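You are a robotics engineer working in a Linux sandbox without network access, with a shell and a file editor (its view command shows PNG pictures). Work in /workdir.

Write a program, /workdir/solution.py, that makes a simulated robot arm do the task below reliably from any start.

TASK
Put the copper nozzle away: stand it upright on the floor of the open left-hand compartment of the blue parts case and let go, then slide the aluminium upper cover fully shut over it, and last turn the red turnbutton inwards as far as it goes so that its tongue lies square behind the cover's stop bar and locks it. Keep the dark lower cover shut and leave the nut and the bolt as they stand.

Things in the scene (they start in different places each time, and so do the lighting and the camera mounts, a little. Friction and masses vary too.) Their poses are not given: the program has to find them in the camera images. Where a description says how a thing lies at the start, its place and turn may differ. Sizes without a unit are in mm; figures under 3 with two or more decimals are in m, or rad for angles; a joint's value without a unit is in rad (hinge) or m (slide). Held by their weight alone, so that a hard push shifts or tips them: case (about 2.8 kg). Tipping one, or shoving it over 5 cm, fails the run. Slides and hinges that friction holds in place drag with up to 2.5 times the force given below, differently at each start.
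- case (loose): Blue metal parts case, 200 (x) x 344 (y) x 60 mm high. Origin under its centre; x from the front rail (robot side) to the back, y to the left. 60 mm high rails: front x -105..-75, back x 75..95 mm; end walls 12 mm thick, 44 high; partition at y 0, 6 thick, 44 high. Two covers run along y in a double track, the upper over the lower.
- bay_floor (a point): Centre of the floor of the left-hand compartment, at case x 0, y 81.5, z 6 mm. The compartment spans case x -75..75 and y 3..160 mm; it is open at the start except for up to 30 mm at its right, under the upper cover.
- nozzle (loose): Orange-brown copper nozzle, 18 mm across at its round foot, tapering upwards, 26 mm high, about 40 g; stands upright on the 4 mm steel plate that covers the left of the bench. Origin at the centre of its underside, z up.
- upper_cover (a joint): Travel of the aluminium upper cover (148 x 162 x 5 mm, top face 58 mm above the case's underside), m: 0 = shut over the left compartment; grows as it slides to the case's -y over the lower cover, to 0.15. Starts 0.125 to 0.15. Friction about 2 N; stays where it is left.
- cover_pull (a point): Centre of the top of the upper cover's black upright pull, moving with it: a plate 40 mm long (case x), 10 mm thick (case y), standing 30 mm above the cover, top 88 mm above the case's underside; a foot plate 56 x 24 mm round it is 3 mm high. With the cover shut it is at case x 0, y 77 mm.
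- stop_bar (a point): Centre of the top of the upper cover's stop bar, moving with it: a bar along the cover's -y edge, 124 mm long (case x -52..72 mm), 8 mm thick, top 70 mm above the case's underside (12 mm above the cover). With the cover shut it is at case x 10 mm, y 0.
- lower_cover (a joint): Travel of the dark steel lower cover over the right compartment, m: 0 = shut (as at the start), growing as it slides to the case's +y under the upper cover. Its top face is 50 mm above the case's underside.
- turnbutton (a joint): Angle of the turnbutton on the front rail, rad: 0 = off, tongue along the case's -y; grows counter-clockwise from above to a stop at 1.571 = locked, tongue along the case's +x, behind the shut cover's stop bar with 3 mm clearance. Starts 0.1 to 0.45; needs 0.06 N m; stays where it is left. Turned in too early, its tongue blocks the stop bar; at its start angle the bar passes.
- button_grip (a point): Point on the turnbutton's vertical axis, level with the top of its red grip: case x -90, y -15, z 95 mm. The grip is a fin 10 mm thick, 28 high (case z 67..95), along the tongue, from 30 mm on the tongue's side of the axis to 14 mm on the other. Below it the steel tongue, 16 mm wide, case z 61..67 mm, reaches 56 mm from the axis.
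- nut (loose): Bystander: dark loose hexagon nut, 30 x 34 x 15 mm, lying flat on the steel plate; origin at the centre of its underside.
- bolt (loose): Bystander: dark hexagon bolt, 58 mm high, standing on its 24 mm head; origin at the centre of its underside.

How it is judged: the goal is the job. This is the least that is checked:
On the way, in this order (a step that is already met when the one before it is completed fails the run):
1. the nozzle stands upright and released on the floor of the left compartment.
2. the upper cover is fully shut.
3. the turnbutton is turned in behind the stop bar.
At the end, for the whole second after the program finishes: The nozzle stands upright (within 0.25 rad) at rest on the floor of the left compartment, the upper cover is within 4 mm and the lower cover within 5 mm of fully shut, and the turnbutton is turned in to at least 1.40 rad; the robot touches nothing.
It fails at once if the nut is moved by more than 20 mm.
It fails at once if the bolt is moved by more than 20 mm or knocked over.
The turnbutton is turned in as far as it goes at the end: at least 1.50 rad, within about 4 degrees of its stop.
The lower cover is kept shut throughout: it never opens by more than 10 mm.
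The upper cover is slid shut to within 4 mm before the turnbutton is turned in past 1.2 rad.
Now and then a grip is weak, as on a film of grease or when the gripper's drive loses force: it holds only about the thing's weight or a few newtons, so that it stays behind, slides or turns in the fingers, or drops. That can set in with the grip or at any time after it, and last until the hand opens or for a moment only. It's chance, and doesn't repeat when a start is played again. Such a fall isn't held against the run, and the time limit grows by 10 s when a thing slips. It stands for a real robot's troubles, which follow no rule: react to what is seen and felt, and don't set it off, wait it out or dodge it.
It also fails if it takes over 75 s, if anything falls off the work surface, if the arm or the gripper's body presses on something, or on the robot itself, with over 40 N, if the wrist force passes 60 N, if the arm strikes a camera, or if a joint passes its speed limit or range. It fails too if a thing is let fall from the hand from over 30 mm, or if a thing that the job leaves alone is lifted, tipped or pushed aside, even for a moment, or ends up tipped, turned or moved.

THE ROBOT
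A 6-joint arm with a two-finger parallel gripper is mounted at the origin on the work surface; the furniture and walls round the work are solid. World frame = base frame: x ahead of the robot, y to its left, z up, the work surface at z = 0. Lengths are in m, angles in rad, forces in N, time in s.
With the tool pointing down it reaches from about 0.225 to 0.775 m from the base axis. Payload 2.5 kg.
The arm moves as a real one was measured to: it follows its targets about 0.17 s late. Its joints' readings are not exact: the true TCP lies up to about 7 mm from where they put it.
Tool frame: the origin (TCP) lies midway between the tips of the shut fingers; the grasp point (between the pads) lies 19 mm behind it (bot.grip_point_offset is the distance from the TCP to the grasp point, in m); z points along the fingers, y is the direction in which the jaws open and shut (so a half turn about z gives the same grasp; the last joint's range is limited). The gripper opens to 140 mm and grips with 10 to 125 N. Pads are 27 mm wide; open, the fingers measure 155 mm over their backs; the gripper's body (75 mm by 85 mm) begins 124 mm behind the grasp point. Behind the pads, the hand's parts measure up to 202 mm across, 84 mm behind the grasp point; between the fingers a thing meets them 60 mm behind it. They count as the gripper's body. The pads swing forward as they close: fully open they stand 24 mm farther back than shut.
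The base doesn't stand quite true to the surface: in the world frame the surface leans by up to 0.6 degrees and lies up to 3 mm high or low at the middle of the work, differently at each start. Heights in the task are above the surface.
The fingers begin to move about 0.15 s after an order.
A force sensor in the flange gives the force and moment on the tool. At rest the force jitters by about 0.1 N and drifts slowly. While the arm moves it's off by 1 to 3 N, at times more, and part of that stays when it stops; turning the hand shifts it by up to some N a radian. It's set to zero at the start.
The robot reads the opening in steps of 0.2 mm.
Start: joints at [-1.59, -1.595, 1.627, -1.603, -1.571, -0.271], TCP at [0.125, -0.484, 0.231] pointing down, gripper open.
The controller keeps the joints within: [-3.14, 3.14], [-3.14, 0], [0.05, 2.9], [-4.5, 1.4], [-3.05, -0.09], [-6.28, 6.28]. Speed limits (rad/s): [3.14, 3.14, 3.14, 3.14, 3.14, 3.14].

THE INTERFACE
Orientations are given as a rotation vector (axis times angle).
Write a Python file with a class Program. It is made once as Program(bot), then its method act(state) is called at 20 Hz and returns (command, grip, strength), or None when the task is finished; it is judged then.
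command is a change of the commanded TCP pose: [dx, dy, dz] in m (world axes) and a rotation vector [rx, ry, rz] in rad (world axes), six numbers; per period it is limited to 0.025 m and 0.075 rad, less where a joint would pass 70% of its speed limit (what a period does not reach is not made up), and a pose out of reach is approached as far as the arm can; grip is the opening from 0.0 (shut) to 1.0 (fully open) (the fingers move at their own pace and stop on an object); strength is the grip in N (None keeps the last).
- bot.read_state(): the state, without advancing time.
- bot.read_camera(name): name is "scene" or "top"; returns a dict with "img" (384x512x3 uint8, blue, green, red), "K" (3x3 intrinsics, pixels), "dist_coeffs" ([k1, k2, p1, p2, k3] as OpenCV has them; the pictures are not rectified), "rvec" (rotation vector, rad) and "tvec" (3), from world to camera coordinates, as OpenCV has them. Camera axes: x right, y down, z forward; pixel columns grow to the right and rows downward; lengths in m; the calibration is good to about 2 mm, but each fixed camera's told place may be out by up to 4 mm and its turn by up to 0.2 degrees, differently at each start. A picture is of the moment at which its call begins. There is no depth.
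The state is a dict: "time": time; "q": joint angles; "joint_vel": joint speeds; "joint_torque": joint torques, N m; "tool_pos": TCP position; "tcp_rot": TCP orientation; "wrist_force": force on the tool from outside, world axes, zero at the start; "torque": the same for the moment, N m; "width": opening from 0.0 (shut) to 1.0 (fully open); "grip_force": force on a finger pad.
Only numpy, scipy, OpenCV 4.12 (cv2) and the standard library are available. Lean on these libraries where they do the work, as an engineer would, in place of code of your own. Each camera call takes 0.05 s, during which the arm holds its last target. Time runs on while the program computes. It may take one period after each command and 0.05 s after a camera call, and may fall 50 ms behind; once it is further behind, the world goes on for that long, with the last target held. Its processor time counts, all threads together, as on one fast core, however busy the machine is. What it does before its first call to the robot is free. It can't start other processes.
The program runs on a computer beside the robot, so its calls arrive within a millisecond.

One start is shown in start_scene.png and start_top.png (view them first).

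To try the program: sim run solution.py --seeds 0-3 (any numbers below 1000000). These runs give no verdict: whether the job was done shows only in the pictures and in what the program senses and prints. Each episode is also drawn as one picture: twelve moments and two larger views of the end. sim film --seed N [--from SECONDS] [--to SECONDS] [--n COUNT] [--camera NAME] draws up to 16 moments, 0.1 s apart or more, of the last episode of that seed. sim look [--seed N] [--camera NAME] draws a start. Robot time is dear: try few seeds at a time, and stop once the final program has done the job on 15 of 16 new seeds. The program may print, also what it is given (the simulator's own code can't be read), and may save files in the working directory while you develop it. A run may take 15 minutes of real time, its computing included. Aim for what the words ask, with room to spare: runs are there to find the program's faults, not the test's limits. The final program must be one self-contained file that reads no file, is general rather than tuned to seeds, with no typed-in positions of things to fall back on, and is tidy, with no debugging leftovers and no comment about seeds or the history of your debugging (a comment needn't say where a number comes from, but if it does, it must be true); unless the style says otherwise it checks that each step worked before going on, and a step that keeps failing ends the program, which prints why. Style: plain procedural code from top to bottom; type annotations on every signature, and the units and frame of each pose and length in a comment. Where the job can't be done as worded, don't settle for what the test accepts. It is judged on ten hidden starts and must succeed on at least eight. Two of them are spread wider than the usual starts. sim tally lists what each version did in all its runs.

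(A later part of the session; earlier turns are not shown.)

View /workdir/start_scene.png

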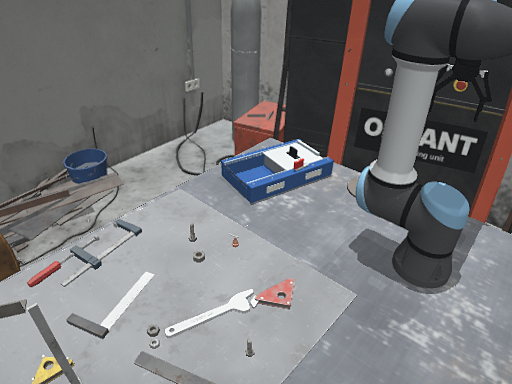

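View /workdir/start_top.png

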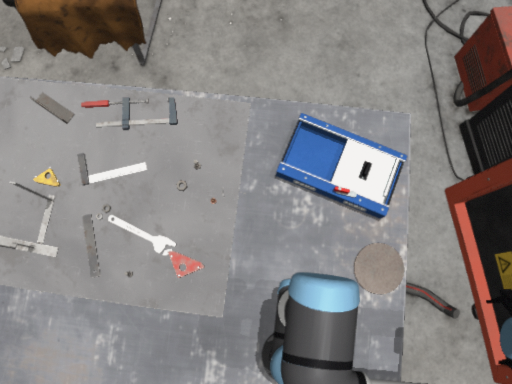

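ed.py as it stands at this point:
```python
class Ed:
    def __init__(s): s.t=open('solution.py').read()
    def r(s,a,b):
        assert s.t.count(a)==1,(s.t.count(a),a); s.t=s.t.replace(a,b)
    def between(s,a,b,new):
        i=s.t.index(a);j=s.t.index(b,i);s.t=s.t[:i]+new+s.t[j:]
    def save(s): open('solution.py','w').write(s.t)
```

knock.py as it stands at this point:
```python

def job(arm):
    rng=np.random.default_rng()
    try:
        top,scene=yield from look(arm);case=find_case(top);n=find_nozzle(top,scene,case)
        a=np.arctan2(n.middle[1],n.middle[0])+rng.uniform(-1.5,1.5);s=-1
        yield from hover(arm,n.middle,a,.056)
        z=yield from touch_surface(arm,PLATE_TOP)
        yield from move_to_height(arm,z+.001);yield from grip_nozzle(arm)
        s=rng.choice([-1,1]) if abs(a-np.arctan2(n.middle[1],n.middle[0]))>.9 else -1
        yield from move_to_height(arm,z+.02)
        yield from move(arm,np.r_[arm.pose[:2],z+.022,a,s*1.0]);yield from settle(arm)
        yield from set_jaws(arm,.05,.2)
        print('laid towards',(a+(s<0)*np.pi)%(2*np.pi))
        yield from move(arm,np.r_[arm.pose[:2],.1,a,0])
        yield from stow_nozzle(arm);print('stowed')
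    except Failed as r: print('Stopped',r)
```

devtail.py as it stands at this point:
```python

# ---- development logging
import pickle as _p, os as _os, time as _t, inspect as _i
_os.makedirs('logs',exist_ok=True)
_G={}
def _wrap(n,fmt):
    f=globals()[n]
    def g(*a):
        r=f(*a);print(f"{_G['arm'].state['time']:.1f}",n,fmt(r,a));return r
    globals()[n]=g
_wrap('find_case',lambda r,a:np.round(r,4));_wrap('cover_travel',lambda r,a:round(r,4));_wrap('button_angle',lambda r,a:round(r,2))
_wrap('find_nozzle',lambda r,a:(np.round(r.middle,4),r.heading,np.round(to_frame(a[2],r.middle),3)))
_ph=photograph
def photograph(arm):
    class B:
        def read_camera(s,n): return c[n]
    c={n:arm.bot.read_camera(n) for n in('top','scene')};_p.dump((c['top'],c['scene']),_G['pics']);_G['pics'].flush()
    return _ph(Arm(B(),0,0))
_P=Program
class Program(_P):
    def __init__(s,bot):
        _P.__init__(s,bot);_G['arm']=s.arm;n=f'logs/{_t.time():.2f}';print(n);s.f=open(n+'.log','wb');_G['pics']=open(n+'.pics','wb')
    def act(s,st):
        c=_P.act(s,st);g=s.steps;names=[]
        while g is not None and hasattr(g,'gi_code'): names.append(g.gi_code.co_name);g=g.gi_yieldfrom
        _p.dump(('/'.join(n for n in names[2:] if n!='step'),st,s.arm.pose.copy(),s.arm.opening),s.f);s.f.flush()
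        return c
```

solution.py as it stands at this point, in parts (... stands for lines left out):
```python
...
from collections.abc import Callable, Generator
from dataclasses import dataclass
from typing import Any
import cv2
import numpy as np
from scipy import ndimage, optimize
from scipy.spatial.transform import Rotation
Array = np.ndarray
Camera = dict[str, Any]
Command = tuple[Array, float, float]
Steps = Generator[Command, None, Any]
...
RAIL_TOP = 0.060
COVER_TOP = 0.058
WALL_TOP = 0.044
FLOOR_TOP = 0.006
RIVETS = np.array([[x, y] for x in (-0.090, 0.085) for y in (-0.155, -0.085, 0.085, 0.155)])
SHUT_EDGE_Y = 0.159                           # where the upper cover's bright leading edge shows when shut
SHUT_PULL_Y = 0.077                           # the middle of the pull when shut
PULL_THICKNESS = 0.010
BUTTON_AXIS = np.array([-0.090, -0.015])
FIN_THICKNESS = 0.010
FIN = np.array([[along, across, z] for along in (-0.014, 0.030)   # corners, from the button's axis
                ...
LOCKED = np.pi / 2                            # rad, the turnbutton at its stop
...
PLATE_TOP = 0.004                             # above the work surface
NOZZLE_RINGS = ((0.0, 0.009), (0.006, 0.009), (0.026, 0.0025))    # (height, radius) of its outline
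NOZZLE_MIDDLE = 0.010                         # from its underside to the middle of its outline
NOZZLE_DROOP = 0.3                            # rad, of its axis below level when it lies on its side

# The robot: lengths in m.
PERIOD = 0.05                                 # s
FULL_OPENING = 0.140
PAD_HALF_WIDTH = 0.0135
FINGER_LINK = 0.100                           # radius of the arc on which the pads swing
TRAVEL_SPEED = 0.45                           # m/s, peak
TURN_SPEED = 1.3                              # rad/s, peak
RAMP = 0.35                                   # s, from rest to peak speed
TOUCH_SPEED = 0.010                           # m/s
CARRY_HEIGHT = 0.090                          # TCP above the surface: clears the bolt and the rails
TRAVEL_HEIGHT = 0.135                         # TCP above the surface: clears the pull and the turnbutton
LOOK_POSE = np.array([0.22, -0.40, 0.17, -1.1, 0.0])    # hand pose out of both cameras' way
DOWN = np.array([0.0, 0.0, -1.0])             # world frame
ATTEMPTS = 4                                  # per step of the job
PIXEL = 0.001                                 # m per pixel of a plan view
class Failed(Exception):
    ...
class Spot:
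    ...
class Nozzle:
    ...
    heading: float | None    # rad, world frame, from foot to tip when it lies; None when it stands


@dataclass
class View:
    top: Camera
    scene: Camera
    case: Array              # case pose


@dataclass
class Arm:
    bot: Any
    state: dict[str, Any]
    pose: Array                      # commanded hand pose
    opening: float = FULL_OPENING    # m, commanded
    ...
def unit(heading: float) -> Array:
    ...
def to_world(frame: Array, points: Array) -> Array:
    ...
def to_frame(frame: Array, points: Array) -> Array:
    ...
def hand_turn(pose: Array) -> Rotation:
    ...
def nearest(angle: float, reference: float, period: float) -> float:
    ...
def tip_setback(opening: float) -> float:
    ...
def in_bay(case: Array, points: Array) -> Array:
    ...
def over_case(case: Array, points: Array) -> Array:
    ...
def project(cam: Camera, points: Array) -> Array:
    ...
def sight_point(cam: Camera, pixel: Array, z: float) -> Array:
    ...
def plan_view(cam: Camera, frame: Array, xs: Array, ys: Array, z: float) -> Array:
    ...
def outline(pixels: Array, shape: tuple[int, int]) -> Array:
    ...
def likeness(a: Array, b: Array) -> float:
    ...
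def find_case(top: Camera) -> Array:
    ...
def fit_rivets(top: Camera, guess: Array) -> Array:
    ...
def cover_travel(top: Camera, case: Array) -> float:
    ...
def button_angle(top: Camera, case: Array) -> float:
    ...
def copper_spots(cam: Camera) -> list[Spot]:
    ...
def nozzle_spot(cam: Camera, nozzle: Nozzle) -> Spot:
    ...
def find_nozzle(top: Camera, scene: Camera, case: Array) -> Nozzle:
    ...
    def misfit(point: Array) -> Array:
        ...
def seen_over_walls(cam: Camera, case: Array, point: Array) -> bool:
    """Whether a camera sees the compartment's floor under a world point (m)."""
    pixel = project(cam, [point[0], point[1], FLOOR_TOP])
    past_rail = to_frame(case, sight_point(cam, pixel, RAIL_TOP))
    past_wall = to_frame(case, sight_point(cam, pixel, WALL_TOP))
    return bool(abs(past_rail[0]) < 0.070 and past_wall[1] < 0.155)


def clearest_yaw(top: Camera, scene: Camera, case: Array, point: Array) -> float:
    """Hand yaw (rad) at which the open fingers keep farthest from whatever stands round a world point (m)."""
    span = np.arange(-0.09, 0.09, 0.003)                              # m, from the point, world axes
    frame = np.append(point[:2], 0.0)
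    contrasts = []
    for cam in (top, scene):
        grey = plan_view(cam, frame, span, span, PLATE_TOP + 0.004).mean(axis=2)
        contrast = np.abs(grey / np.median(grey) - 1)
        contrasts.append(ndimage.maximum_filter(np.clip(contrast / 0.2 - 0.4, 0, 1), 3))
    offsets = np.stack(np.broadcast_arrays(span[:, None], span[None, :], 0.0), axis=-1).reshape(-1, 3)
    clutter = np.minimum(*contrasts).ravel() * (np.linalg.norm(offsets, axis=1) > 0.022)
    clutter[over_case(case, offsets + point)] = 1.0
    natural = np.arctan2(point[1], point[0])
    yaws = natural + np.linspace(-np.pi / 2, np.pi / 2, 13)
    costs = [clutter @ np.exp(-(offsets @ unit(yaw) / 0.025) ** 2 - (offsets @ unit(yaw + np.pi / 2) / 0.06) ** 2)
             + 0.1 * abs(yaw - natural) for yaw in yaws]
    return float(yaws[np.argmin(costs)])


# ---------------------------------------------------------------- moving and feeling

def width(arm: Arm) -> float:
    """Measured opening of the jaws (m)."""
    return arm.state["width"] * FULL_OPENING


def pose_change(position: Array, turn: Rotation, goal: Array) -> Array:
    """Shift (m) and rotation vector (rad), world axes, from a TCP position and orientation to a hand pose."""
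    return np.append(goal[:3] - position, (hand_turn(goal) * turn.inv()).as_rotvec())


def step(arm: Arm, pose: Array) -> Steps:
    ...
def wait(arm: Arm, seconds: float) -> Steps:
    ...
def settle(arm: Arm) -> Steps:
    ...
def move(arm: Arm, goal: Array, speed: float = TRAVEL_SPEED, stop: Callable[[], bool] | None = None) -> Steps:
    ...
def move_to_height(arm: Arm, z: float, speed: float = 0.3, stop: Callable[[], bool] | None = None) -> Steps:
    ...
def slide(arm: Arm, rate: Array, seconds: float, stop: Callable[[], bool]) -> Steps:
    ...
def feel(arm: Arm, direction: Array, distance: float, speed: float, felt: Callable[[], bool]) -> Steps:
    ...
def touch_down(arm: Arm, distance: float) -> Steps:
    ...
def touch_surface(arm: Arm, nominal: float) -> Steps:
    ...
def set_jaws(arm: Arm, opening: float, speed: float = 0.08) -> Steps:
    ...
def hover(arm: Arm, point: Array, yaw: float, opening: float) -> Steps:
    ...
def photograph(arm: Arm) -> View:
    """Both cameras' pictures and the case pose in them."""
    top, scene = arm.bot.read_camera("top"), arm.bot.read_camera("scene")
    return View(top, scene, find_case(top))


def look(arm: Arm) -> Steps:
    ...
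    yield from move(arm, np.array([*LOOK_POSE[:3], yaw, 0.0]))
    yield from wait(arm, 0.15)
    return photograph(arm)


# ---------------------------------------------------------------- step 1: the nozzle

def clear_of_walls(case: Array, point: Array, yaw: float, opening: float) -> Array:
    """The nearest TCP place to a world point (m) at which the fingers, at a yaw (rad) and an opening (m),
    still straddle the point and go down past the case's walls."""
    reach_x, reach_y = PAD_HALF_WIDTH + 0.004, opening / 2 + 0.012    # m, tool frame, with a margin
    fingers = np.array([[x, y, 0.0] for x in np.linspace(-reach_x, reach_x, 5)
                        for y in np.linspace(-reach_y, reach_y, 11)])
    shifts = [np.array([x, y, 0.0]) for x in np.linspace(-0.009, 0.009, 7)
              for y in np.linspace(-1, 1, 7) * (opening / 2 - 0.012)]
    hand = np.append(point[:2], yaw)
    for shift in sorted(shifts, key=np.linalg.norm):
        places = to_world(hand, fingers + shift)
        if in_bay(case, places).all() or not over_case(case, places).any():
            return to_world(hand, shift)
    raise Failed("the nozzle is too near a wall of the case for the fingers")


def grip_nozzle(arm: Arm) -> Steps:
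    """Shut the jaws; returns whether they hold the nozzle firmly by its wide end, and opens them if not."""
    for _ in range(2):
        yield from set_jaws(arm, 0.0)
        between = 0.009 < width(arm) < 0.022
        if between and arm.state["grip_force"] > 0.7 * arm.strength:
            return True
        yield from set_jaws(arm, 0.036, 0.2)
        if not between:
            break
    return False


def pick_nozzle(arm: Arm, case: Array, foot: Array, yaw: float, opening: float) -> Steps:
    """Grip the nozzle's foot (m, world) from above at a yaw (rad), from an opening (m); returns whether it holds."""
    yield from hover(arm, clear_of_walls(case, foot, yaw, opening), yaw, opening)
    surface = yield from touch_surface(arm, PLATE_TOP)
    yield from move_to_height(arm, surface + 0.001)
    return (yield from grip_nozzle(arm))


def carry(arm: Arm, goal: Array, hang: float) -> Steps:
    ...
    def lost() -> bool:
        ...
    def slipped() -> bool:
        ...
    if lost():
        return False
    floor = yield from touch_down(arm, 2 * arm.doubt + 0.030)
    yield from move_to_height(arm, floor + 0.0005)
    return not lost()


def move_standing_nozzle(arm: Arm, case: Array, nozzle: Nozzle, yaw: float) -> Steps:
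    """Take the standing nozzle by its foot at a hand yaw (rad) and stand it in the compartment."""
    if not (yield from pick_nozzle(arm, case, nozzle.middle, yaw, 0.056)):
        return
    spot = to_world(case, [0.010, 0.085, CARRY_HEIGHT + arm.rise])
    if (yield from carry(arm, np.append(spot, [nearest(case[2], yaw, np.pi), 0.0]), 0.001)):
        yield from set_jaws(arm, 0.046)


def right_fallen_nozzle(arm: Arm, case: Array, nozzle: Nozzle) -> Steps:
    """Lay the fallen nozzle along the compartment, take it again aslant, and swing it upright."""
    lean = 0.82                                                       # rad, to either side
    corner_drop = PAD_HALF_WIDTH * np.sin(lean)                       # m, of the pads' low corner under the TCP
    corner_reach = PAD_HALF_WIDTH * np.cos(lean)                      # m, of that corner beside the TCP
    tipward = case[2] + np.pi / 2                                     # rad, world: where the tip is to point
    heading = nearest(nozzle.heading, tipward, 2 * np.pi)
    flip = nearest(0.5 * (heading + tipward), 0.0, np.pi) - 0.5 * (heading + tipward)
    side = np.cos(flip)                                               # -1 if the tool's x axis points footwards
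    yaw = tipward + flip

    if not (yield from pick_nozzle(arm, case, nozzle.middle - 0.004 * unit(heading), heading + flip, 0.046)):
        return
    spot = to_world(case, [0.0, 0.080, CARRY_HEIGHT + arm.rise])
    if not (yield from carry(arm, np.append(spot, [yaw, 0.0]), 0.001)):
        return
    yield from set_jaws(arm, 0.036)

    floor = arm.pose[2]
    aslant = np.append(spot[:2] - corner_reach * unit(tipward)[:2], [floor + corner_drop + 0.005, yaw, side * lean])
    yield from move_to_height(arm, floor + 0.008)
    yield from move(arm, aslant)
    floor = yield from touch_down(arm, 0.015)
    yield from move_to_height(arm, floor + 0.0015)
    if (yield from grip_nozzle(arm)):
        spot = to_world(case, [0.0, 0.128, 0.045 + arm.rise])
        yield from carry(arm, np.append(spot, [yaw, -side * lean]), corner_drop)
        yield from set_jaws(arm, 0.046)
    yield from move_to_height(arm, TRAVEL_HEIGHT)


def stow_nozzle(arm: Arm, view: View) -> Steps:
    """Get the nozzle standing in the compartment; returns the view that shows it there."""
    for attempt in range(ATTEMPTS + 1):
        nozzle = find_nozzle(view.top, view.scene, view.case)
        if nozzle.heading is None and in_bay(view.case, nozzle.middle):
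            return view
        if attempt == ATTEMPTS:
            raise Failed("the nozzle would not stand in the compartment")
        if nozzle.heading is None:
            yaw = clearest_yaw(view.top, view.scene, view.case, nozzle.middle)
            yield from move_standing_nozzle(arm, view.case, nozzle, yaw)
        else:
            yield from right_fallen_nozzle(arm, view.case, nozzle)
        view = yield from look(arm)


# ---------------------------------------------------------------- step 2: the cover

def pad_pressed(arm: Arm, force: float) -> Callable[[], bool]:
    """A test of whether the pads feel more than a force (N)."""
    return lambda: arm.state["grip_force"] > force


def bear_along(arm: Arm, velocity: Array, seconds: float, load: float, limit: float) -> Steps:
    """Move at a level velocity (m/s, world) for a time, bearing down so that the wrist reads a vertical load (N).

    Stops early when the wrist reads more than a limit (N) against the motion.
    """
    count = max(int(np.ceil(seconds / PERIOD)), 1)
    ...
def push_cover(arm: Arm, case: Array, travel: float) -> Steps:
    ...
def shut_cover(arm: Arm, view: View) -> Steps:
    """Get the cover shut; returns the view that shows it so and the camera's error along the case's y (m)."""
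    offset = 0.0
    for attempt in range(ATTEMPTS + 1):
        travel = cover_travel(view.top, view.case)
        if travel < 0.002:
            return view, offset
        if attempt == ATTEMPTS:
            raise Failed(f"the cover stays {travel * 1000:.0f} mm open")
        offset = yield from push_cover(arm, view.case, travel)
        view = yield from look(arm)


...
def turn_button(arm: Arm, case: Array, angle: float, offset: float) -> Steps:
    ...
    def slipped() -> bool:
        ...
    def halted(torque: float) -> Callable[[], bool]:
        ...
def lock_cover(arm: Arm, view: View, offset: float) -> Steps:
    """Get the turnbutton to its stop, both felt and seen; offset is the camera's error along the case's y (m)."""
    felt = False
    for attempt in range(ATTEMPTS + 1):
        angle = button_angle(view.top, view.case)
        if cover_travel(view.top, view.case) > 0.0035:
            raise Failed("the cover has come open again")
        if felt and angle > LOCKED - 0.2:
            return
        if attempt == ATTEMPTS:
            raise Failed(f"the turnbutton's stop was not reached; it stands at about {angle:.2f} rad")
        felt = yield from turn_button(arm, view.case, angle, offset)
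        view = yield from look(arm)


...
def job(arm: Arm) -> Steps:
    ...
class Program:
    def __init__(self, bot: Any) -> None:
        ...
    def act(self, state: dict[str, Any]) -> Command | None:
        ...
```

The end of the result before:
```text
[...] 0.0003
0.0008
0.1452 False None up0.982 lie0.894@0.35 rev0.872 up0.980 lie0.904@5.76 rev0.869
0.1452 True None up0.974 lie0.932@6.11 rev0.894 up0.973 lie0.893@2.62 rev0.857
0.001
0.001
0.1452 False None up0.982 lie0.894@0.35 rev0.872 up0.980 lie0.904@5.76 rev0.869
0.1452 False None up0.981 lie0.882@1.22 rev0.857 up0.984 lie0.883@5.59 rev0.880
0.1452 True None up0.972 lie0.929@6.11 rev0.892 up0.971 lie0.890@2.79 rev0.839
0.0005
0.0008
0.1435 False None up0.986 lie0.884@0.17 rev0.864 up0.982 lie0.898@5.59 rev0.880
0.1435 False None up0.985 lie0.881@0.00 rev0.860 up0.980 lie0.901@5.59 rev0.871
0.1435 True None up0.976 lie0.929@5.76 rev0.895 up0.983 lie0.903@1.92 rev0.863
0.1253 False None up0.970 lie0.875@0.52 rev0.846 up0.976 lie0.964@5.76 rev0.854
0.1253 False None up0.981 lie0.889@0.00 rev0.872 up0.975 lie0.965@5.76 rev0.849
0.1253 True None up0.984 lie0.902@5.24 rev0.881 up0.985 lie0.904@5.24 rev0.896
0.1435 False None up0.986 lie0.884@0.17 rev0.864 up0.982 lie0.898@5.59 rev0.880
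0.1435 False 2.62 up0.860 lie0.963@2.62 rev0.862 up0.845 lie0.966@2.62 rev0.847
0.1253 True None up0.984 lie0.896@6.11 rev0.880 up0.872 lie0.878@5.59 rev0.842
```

```bash
cd /workdir; sed -i "s/n=f'logs\/{_t.time():.2f}'/n=f'logs\/{_t.time():.2f}_{np.random.default_rng().integers(999)}'/" devtail.py
cat solution.py devtail.py > dev.py
cat > drop.py <<'E'

_P2=Program
class Program(_P2):
    t0=None
    def act(s,st):
        c=_P2.act(s,st)
        if c is None: return c
        if s.t0 is None and st['grip_force']>20 and st['tool_pos'][2]>.025:
            s.t0=st['time']+np.random.default_rng().uniform(0,2.2);print('drop at',s.t0)
        if s.t0 and s.t0<st['time']<s.t0+.2: c=(c[0],.022/.14,c[2])
        return c
E
cat > knock.py <<'E'

_job=job
def job(arm):
    rng=np.random.default_rng()
    try:
        v=photograph(arm);case=v.case;n=find_nozzle(v.top,v.scene,case)
        a=case[2]+np.pi/2+rng.uniform(-.5,.5);s=rng.choice([-1,1])
        yield from pick_nozzle(arm,case,n.middle,a,.056)
        yield from move_to_height(arm,.1)
        p=to_world(case,[rng.uniform(-.02,.02),.07 if s>0 else .125,.1])
        yield from move(arm,np.r_[p,a,s*.95])
        yield from move_to_height(arm,.034+arm.rise,.2);yield from settle(arm)
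        yield from set_jaws(arm,.05,.2)
        print('laid towards',(a+(s<0)*np.pi)%(2*np.pi))
        yield from move_to_height(arm,.14)
        v=yield from look(arm)
        yield from stow_nozzle(arm,v);print('stowed')
    except Failed as r: print('Stopped',r)
E
cat dev.py knock.py > devk.py; cat dev.py drop.py > devd.py; F='drawn|find_case|^[0-9]+ run'; sim run devd.py --seeds 32-35 | grep -Ev "$F"; sim run devk.py --seeds 36-38| grep -Ev "$F"
```

```text
seed 32: ran (13.34 s, 0.24 s of it while the program computed)
  peaks (forces smoothed over 0.04 s; joint_speed as a share of its limit): {'wrist_N': 8.48, 'joint_speed': 0.27}
  printed:
    logs/1799216803.34_814
    0.0 find_nozzle (array([0.5741, 0.3575, 0.0152]), None, array([-0.001,  0.451,  0.015]))
    drop at 9.01355738536752
    11.8 find_nozzle (array([ 0.474 , -0.0107,  0.014 ]), np.float64(0.3490658503988659), array([-0.055,  0.073,  0.014]))
    Stopped: the nozzle is too near a wall of the case for the fingers.
seed 33: ran (60.78 s, 0.38 s of it while the program computed)
  peaks (forces smoothed over 0.04 s; joint_speed as a share of its limit): {'wrist_N': 14.19, 'joint_speed': 0.37}
  printed:
    logs/1799216802.88_569
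    0.0 find_nozzle (array([0.4156, 0.4817, 0.0144]), None, array([-0.187,  0.584,  0.014]))
    drop at 9.880596932458523
    12.9 find_nozzle (array([0.5453, 0.0637, 0.013 ]), np.float64(4.537856055185257), array([0.007, 0.192, 0.013]))
    36.8 find_nozzle (array([ 5.275e-01, -3.000e-04,  1.400e-02]), None, array([-0.   ,  0.126,  0.014]))
    36.8 cover_travel 0.1383
    48.9 cover_travel 0.0
    48.9 button_angle 0.32
    48.9 cover_travel 0.0
    59.3 button_angle 1.56
    59.3 cover_travel -0.0003
    Done: nozzle stowed, cover shut, turnbutton locked.
seed 34: ran (38.43 s, 0.28 s of it while the program computed)
  peaks (forces smoothed over 0.04 s; joint_speed as a share of its limit): {'wrist_N': 15.06, 'joint_speed': 0.6}
  printed:
    logs/1799216802.88_105
    0.0 find_nozzle (array([0.6011, 0.241 , 0.0136]), None, array([0.048, 0.29 , 0.014]))
    drop at 9.18724676732561
    12.2 find_nozzle (array([ 0.5759, -0.0112,  0.0135]), None, array([0.008, 0.04 , 0.013]))
    12.2 cover_travel 0.1278
    25.8 cover_travel 0.0008
    25.8 button_angle 0.32
    25.8 cover_travel 0.0008
    37.0 button_angle 1.52
    37.0 cover_travel 0.0008
    Done: nozzle stowed, cover shut, turnbutton locked.
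seed 35: ran (60.46 s, 0.41 s of it while the program computed)
  peaks (forces smoothed over 0.04 s; joint_speed as a share of its limit): {'wrist_N': 21.86, 'joint_speed': 0.34}
  printed:
    logs/1799216803.16_367
    0.0 find_nozzle (array([0.3627, 0.3278, 0.0159]), None, array([-0.062,  0.428,  0.016]))
    drop at 7.676286665449627
    11.1 find_nozzle (array([0.421 , 0.223 , 0.0151]), np.float64(4.71238898038469), array([-0.028,  0.313,  0.015]))
    35.7 find_nozzle (array([0.4856, 0.0487, 0.014 ]), None, array([-0.003,  0.129,  0.014]))
    35.7 cover_travel 0.1397
    48.5 cover_travel 0.0003
    48.5 button_angle 0.34
    48.5 cover_travel 0.0003
    59.0 button_angle 1.5
    59.0 cover_travel 0.0005
    Done: nozzle stowed, cover shut, turnbutton locked.
seed 36: ran (38.68 s, 0.23 s of it while the program computed)
  peaks (forces smoothed over 0.04 s; joint_speed as a share of its limit): {'wrist_N': 12.33, 'joint_speed': 0.56}
  printed:
    logs/1799217017.98_494
    0.0 find_nozzle (array([0.4819, 0.4125, 0.0143]), None, array([-0.09 ,  0.505,  0.014]))
    laid towards 4.284815867299297
    13.3 find_nozzle (array([ 0.548 , -0.0013,  0.0138]), np.float64(3.839724354387525), array([0.007, 0.098, 0.014]))
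    37.2 find_nozzle (array([0.5378, 0.0273, 0.014 ]), None, array([-0.005,  0.125,  0.014]))
    stowed
seed 37: ran (37.26 s, 0.41 s of it while the program computed)
  peaks (forces smoothed over 0.04 s; joint_speed as a share of its limit): {'wrist_N': 15.17, 'joint_speed': 0.56}
  printed:
    logs/1799217017.37_672
    0.0 find_nozzle (array([0.5142, 0.2232, 0.0139]), None, array([-0.072,  0.315,  0.014]))
    laid towards 1.8266914969826002
    13.6 find_nozzle (array([0.5981, 0.0038, 0.014 ]), np.float64(1.7453292519943295), array([-0.008,  0.089,  0.014]))
    35.8 find_nozzle (array([0.6049, 0.0422, 0.014 ]), None, array([0.002, 0.126, 0.014]))
    stowed
seed 38: ran (37.93 s, 0.38 s of it while the program computed)
  peaks (forces smoothed over 0.04 s; joint_speed as a share of its limit): {'wrist_N': 13.82, 'joint_speed': 0.59}
  printed:
    logs/1799217017.46_667
    0.0 find_nozzle (array([0.4471, 0.2921, 0.0147]), None, array([-0.067,  0.317,  0.015]))
    laid towards 1.4060102229518066
    13.1 find_nozzle (array([0.5352, 0.0689, 0.0147]), np.float64(1.5707963267948966), array([0.01 , 0.089, 0.015]))
    36.5 find_nozzle (array([0.5246, 0.1074, 0.014 ]), None, array([0.001, 0.128, 0.014]))
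    stowed
```

```bash
cd /workdir; python3 - <<'E'
from ed import Ed
e=Ed()
e.r('''    case: Array              # case pose
''','''    case: Array              # case pose
    travel: float            # m, how far the upper cover stands open
''')
e.r('''    """Both cameras' pictures and the case pose in them."""''','''    """Both cameras' pictures, and the case and its cover in them."""''')
e.r("    return View(top, scene, find_case(top))","    case = find_case(top)\n    return View(top, scene, case, cover_travel(top, case))")
e.between("def clear_of_walls","def grip_nozzle",'''def fingers_fit(view: View, point: Array, yaw: float, opening: float, margin: float) -> bool:
    """Whether the fingers, at a world point (m), yaw (rad) and opening (m), clear the case by a margin (m)."""
    reach = np.array([PAD_HALF_WIDTH, opening / 2 + FINGER_THICKNESS]) + margin    # m, tool frame
    outlines = [[x, y, 0.0] for x in np.linspace(-1, 1, 5) * reach[0] for y in np.linspace(-1, 1, 11) * reach[1]]
    places = to_world(np.append(point[:2], yaw), outlines)
    uncovered = to_frame(view.case, places)[:, 1] > SHUT_EDGE_Y - view.travel
    return bool((in_bay(view.case, places) & uncovered).all() or not over_case(view.case, places).any())


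def plan_pick(view: View, foot: Array, yaw: float, opening: float) -> tuple[float, float]:
    """How to reach the nozzle's foot (m, world) past the case's walls at an opening (m), near a yaw (rad).

    Returns the yaw (rad) and how far (m) along the tool's x axis from the foot the fingers are to come down.
    """
    for askew in sorted(np.linspace(-np.pi / 2, np.pi / 2, 17), key=abs):
        ahead = unit(yaw + askew)
        for lead in sorted(np.linspace(-0.035, 0.035, 15), key=abs):
            if (fingers_fit(view, foot + lead * ahead, yaw + askew, opening, 0.008)
                    and fingers_fit(view, foot + np.clip(lead, -0.007, 0.007) * ahead, yaw + askew, opening, 0.0)):
                return yaw + askew, lead
    raise Failed("the nozzle is too near a wall of the case for the fingers")


''')
e.r("0.009 < width(arm) < 0.022","0.009 < width(arm) < 0.028")
e.r('''whether they hold the nozzle firmly by its wide end, and opens them if not."""''','''whether they hold the nozzle firmly, and opens them again if not."""''')
e.between("def pick_nozzle","def carry",'''def pick_nozzle(arm: Arm, foot: Array, yaw: float, lead: float, opening: float) -> Steps:
    """Grip the nozzle's foot (m, world) from above, as plan_pick has it; returns whether the grip holds."""
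    yield from hover(arm, foot + lead * unit(yaw), yaw, opening)
    surface = yield from touch_surface(arm, PLATE_TOP)
    yield from move_to_height(arm, surface + 0.001)
    if abs(lead) > 0.001:
        yield from wait(arm, 0.15)
        yield from feel(arm, -np.sign(lead) * unit(yaw), abs(lead), 0.015, pad_pressed(arm, 1.0))
    return (yield from grip_nozzle(arm))


''')
e.between("def move_standing_nozzle","    floor = arm.pose[2]",'''def move_standing_nozzle(arm: Arm, view: View, nozzle: Nozzle) -> Steps:
    """Take the standing nozzle by its foot and stand it in the compartment."""
    opening = 0.056                                                   # m
    yaw, lead = plan_pick(view, nozzle.middle, clearest_yaw(view, nozzle.middle), opening)
    if not (yield from pick_nozzle(arm, nozzle.middle, yaw, lead, opening)):
        return
    spot = to_world(view.case, [0.010, 0.085, CARRY_HEIGHT + arm.rise])
    if (yield from carry(arm, np.append(spot, [nearest(view.case[2], yaw, np.pi), 0.0]), 0.001)):
        yield from set_jaws(arm, 0.046)


def lay_fallen_nozzle(arm: Arm, view: View, nozzle: Nozzle) -> Steps:
    """Lay the fallen nozzle in the middle of the compartment and open the jaws round it.

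    Returns whether it lies there between them with its tip towards the case's +y.
    """
    opening = 0.046                                                   # m
    tipward = view.case[2] + np.pi / 2                                # rad, world
    heading = nearest(nozzle.heading, tipward, 2 * np.pi)
    midway = (heading + tipward) / 2
    flip = nearest(midway, 0.0, np.pi) - midway                       # half turns that spare the last joint
    foot = nozzle.middle - 0.004 * unit(heading)
    yaw, lead = plan_pick(view, foot, heading + flip, opening)
    if not (yield from pick_nozzle(arm, foot, yaw, lead, opening)):
        return False
    spot = to_world(view.case, [0.0, 0.080, CARRY_HEIGHT + arm.rise])
    if not (yield from carry(arm, np.append(spot, [tipward + flip, 0.0]), 0.001)):
        return False
    crosswise = width(arm) < 0.018 and abs(yaw - heading - flip) < 0.9
    yield from set_jaws(arm, 0.036)
    return crosswise


def swing_nozzle_upright(arm: Arm, case: Array) -> Steps:
    """Take the nozzle just laid down with the hand leaning over its tip, and lean the other way to stand it up."""
    lean = 0.82                                                       # rad, to either side
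    corner_drop = PAD_HALF_WIDTH * np.sin(lean)                       # m, of the pads' low corner under the TCP
    corner_reach = PAD_HALF_WIDTH * np.cos(lean)                      # m, of that corner beside the TCP
    tipward = unit(case[2] + np.pi / 2)
    yaw = arm.pose[3]
    lean *= np.sign(unit(yaw) @ tipward)
''')
e.between("    floor = arm.pose[2]","def stow_nozzle",'''    floor = arm.pose[2]
    aslant = np.append(arm.pose[:2] - corner_reach * tipward[:2], [floor + corner_drop + 0.005, yaw, lean])
    yield from move_to_height(arm, floor + 0.008)
    yield from move(arm, aslant)
    floor = yield from touch_down(arm, 0.015)
    yield from move_to_height(arm, floor + 0.0015)
    if (yield from grip_nozzle(arm)):
        spot = to_world(case, [0.0, 0.128, 0.045 + arm.rise])
        if (yield from carry(arm, np.append(spot, [yaw, -lean]), corner_drop)):
            yield from set_jaws(arm, 0.046)


''')
e.between("            yaw = clearest_yaw(view.top","        view = yield from look(arm)",'''            yield from move_standing_nozzle(arm, view, nozzle)
        elif (yield from lay_fallen_nozzle(arm, view, nozzle)):
            yield from swing_nozzle_upright(arm, view.case)
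''')
e.r("def clearest_yaw(top: Camera, scene: Camera, case: Array, point: Array)","def clearest_yaw(view: View, point: Array)")
e.r("    for cam in (top, scene):\n        grey","    for cam in (view.top, view.scene):\n        grey")
e.r("clutter[over_case(case,","clutter[over_case(view.case,")
pp='''def pad_pressed(arm: Arm, force: float) -> Callable[[], bool]:
    """A test of whether the pads feel more than a force (N)."""
    return lambda: arm.state["grip_force"] > force


'''
e.r(pp,"");e.r("def pose_change",pp+"def pose_change")
e.r("FINGER_LINK = ","FINGER_THICKNESS = 0.0075\nFINGER_LINK = ")
e.r('''        travel = cover_travel(view.top, view.case)
        if travel < 0.002:''','''        if view.travel < 0.002:''')
e.r("stays {travel *","stays {view.travel *");e.r("push_cover(arm, view.case, travel)","push_cover(arm, view.case, view.travel)")
e.r("if cover_travel(view.top, view.case) > 0.0035","if view.travel > 0.0035")
e.save()
E
python3 - <<'E'
s=open('knock.py').read()
s=s.replace("pick_nozzle(arm,case,n.middle,a,.056)","pick_nozzle(arm,n.middle,a,0,.056)")
s=s.replace("        yield from move_to_height(arm,.14)\n","""        yield from move(arm,np.r_[arm.pose[:2],.05+arm.rise,a,0]) if 0 else move_to_height(arm,.11)
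        d=rng.choice([-1,1]);q=to_world(case,[-d*.035,.098,.1]);arm.opening=.016
        yield from move(arm,np.r_[q,case[2],0]);yield from move_to_height(arm,.011+arm.rise,.15);yield from settle(arm)
        yield from feel(arm,d*unit(case[2]),.079,.04,pad_pressed(arm,2));yield from wait(arm,.2)
        yield from move(arm,arm.pose-np.r_[d*unit(case[2])*.005,0,0])
""").replace("rng.uniform(-.02,.02),.07 if s>0 else .125","0,.09 if s>0 else .112").replace("rng.uniform(-.5,.5)","rng.uniform(-.3,.3)")
open('knock.py','w').write(s)
E
cat solution.py devtail.py > dev.py;cat dev.py knock.py > devk.py; cat dev.py drop.py > devd.py; F='drawn|find_case|^[0-9]+ run'; sim run devd.py --seeds 32,39,40,41 | grep -Ev "$F"; sim run devk.py --seeds 36-38| grep -Ev "$F|cover_t"
```

```text
seed 32: ran (50.78 s, 0.57 s of it while the program computed)
  peaks (forces smoothed over 0.04 s; joint_speed as a share of its limit): {'wrist_N': 16.83, 'joint_speed': 0.59}
  printed:
    logs/1799217263.35_83
    0.0 cover_travel 0.1288
    0.0 find_nozzle (array([0.5741, 0.3575, 0.0152]), None, array([-0.001,  0.451,  0.015]))
    drop at 8.126000945838392
    11.8 cover_travel 0.1288
    11.8 find_nozzle (array([0.5151, 0.1944, 0.0152]), None, array([-0.039,  0.282,  0.015]))
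    25.8 cover_travel 0.1288
    25.8 find_nozzle (array([ 0.5391, -0.0035,  0.0153]), None, array([0.009, 0.088, 0.015]))
    38.5 cover_travel 0.0003
    38.5 button_angle 0.14
    49.3 cover_travel 0.0003
    49.3 button_angle 1.48
    Done: nozzle stowed, cover shut, turnbutton locked.
seed 39: ran (61.1 s, 0.4 s of it while the program computed)
  peaks (forces smoothed over 0.04 s; joint_speed as a share of its limit): {'wrist_N': 19.08, 'joint_speed': 0.44}
  printed:
    logs/1799217264.13_608
    0.0 cover_travel 0.1495
    0.0 find_nozzle (array([0.571 , 0.3486, 0.0152]), None, array([-0.035,  0.391,  0.015]))
    drop at 9.294464256447185
    12.4 cover_travel 0.1495
    12.4 find_nozzle (array([0.5587, 0.0747, 0.0147]), np.float64(2.0943951023931953), array([-0.01 ,  0.118,  0.015]))
    35.5 cover_travel 0.1495
    35.5 find_nozzle (array([0.5685, 0.0803, 0.014 ]), None, array([-0.001,  0.125,  0.014]))
    49.0 cover_travel 0.0003
    49.0 button_angle 0.44
    59.6 cover_travel 0.0003
    59.6 button_angle 1.5
    Done: nozzle stowed, cover shut, turnbutton locked.
seed 40: ran (60.78 s, 0.62 s of it while the program computed)
  peaks (forces smoothed over 0.04 s; joint_speed as a share of its limit): {'wrist_N': 13.84, 'joint_speed': 0.56}
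  printed:
    logs/1799217263.94_859
    0.0 cover_travel 0.1447
    0.0 find_nozzle (array([0.5834, 0.2579, 0.0136]), None, array([-0.07 ,  0.365,  0.014]))
    drop at 8.649811526612542
    12.6 cover_travel 0.1447
    12.6 find_nozzle (array([ 0.6014, -0.0265,  0.0136]), np.float64(1.5707963267948966), array([0.022, 0.096, 0.014]))
    34.8 cover_travel 0.1447
    34.8 find_nozzle (array([0.5798, 0.0041, 0.014 ]), None, array([-0.007,  0.12 ,  0.014]))
    48.6 cover_travel 0.0005
    48.6 button_angle 0.46
    59.3 cover_travel 0.0008
    59.3 button_angle 1.54
    Done: nozzle stowed, cover shut, turnbutton locked.
seed 41: ran (63.13 s, 0.53 s of it while the program computed)
  peaks (forces smoothed over 0.04 s; joint_speed as a share of its limit): {'wrist_N': 16.87, 'joint_speed': 0.6}
  printed:
    logs/1799217264.51_398
    0.0 cover_travel 0.144
    0.0 find_nozzle (array([0.3965, 0.4845, 0.015 ]), None, array([-0.135,  0.596,  0.015]))
    drop at 10.005496239279632
    13.2 cover_travel 0.144
    13.2 find_nozzle (array([ 0.6408, -0.0035,  0.015 ]), np.float64(5.410520681182422), array([0.031, 0.076, 0.015]))
    37.1 cover_travel 0.144
    37.1 find_nozzle (array([0.6011, 0.041 , 0.014 ]), None, array([-0.001,  0.126,  0.014]))
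    50.6 cover_travel -0.0003
    50.6 button_angle 0.22
    61.6 cover_travel -0.0003
    61.6 button_angle 1.48
    Done: nozzle stowed, cover shut, turnbutton locked.
seed 36: ran (58.8 s, 0.6 s of it while the program computed)
  peaks (forces smoothed over 0.04 s; joint_speed as a share of its limit): {'wrist_N': 18.78, 'joint_speed': 0.51}
  printed:
    logs/1799217481.24_8
    0.0 find_nozzle (array([0.4819, 0.4125, 0.0143]), None, array([-0.09 ,  0.505,  0.014]))
    laid towards 4.928221590987222
    19.4 find_nozzle (array([ 0.5976, -0.0088,  0.0138]), np.float64(5.061454830783555), array([0.057, 0.094, 0.014]))
    34.6 find_nozzle (array([ 0.5354, -0.0106,  0.0138]), np.float64(0.6981317007977318), array([-0.005,  0.087,  0.014]))
    57.2 find_nozzle (array([0.5371, 0.0234, 0.014 ]), None, array([-0.006,  0.122,  0.014]))
    stowed
seed 37: ran (58.88 s, 0.33 s of it while the program computed)
  peaks (forces smoothed over 0.04 s; joint_speed as a share of its limit): {'wrist_N': 15.39, 'joint_speed': 0.5}
  printed:
    logs/1799217481.13_782
    0.0 find_nozzle (array([0.5142, 0.2232, 0.0139]), None, array([-0.072,  0.315,  0.014]))
    laid towards 4.748076393302347
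    19.3 find_nozzle (array([0.6677, 0.0168, 0.0139]), np.float64(5.410520681182422), array([0.062, 0.095, 0.014]))
    34.5 find_nozzle (array([0.6067, 0.0065, 0.014 ]), np.float64(1.0471975511965976), array([-0.   ,  0.091,  0.014]))
    57.4 find_nozzle (array([0.6066, 0.0411, 0.014 ]), None, array([0.003, 0.125, 0.014]))
    stowed
seed 38: ran (46.19 s, 0.34 s of it while the program computed)
  peaks (forces smoothed over 0.04 s; joint_speed as a share of its limit): {'wrist_N': 17.27, 'joint_speed': 0.39}
  printed:
    logs/1799217480.99_955
    0.0 find_nozzle (array([0.4471, 0.2921, 0.0147]), None, array([-0.067,  0.317,  0.015]))
    laid towards 1.3934835364431883
    18.9 find_nozzle (array([0.562 , 0.1044, 0.014 ]), np.float64(3.490658503988659), array([0.039, 0.123, 0.014]))
    44.7 find_nozzle (array([0.5267, 0.1063, 0.014 ]), None, array([0.003, 0.127, 0.014]))
    stowed
```

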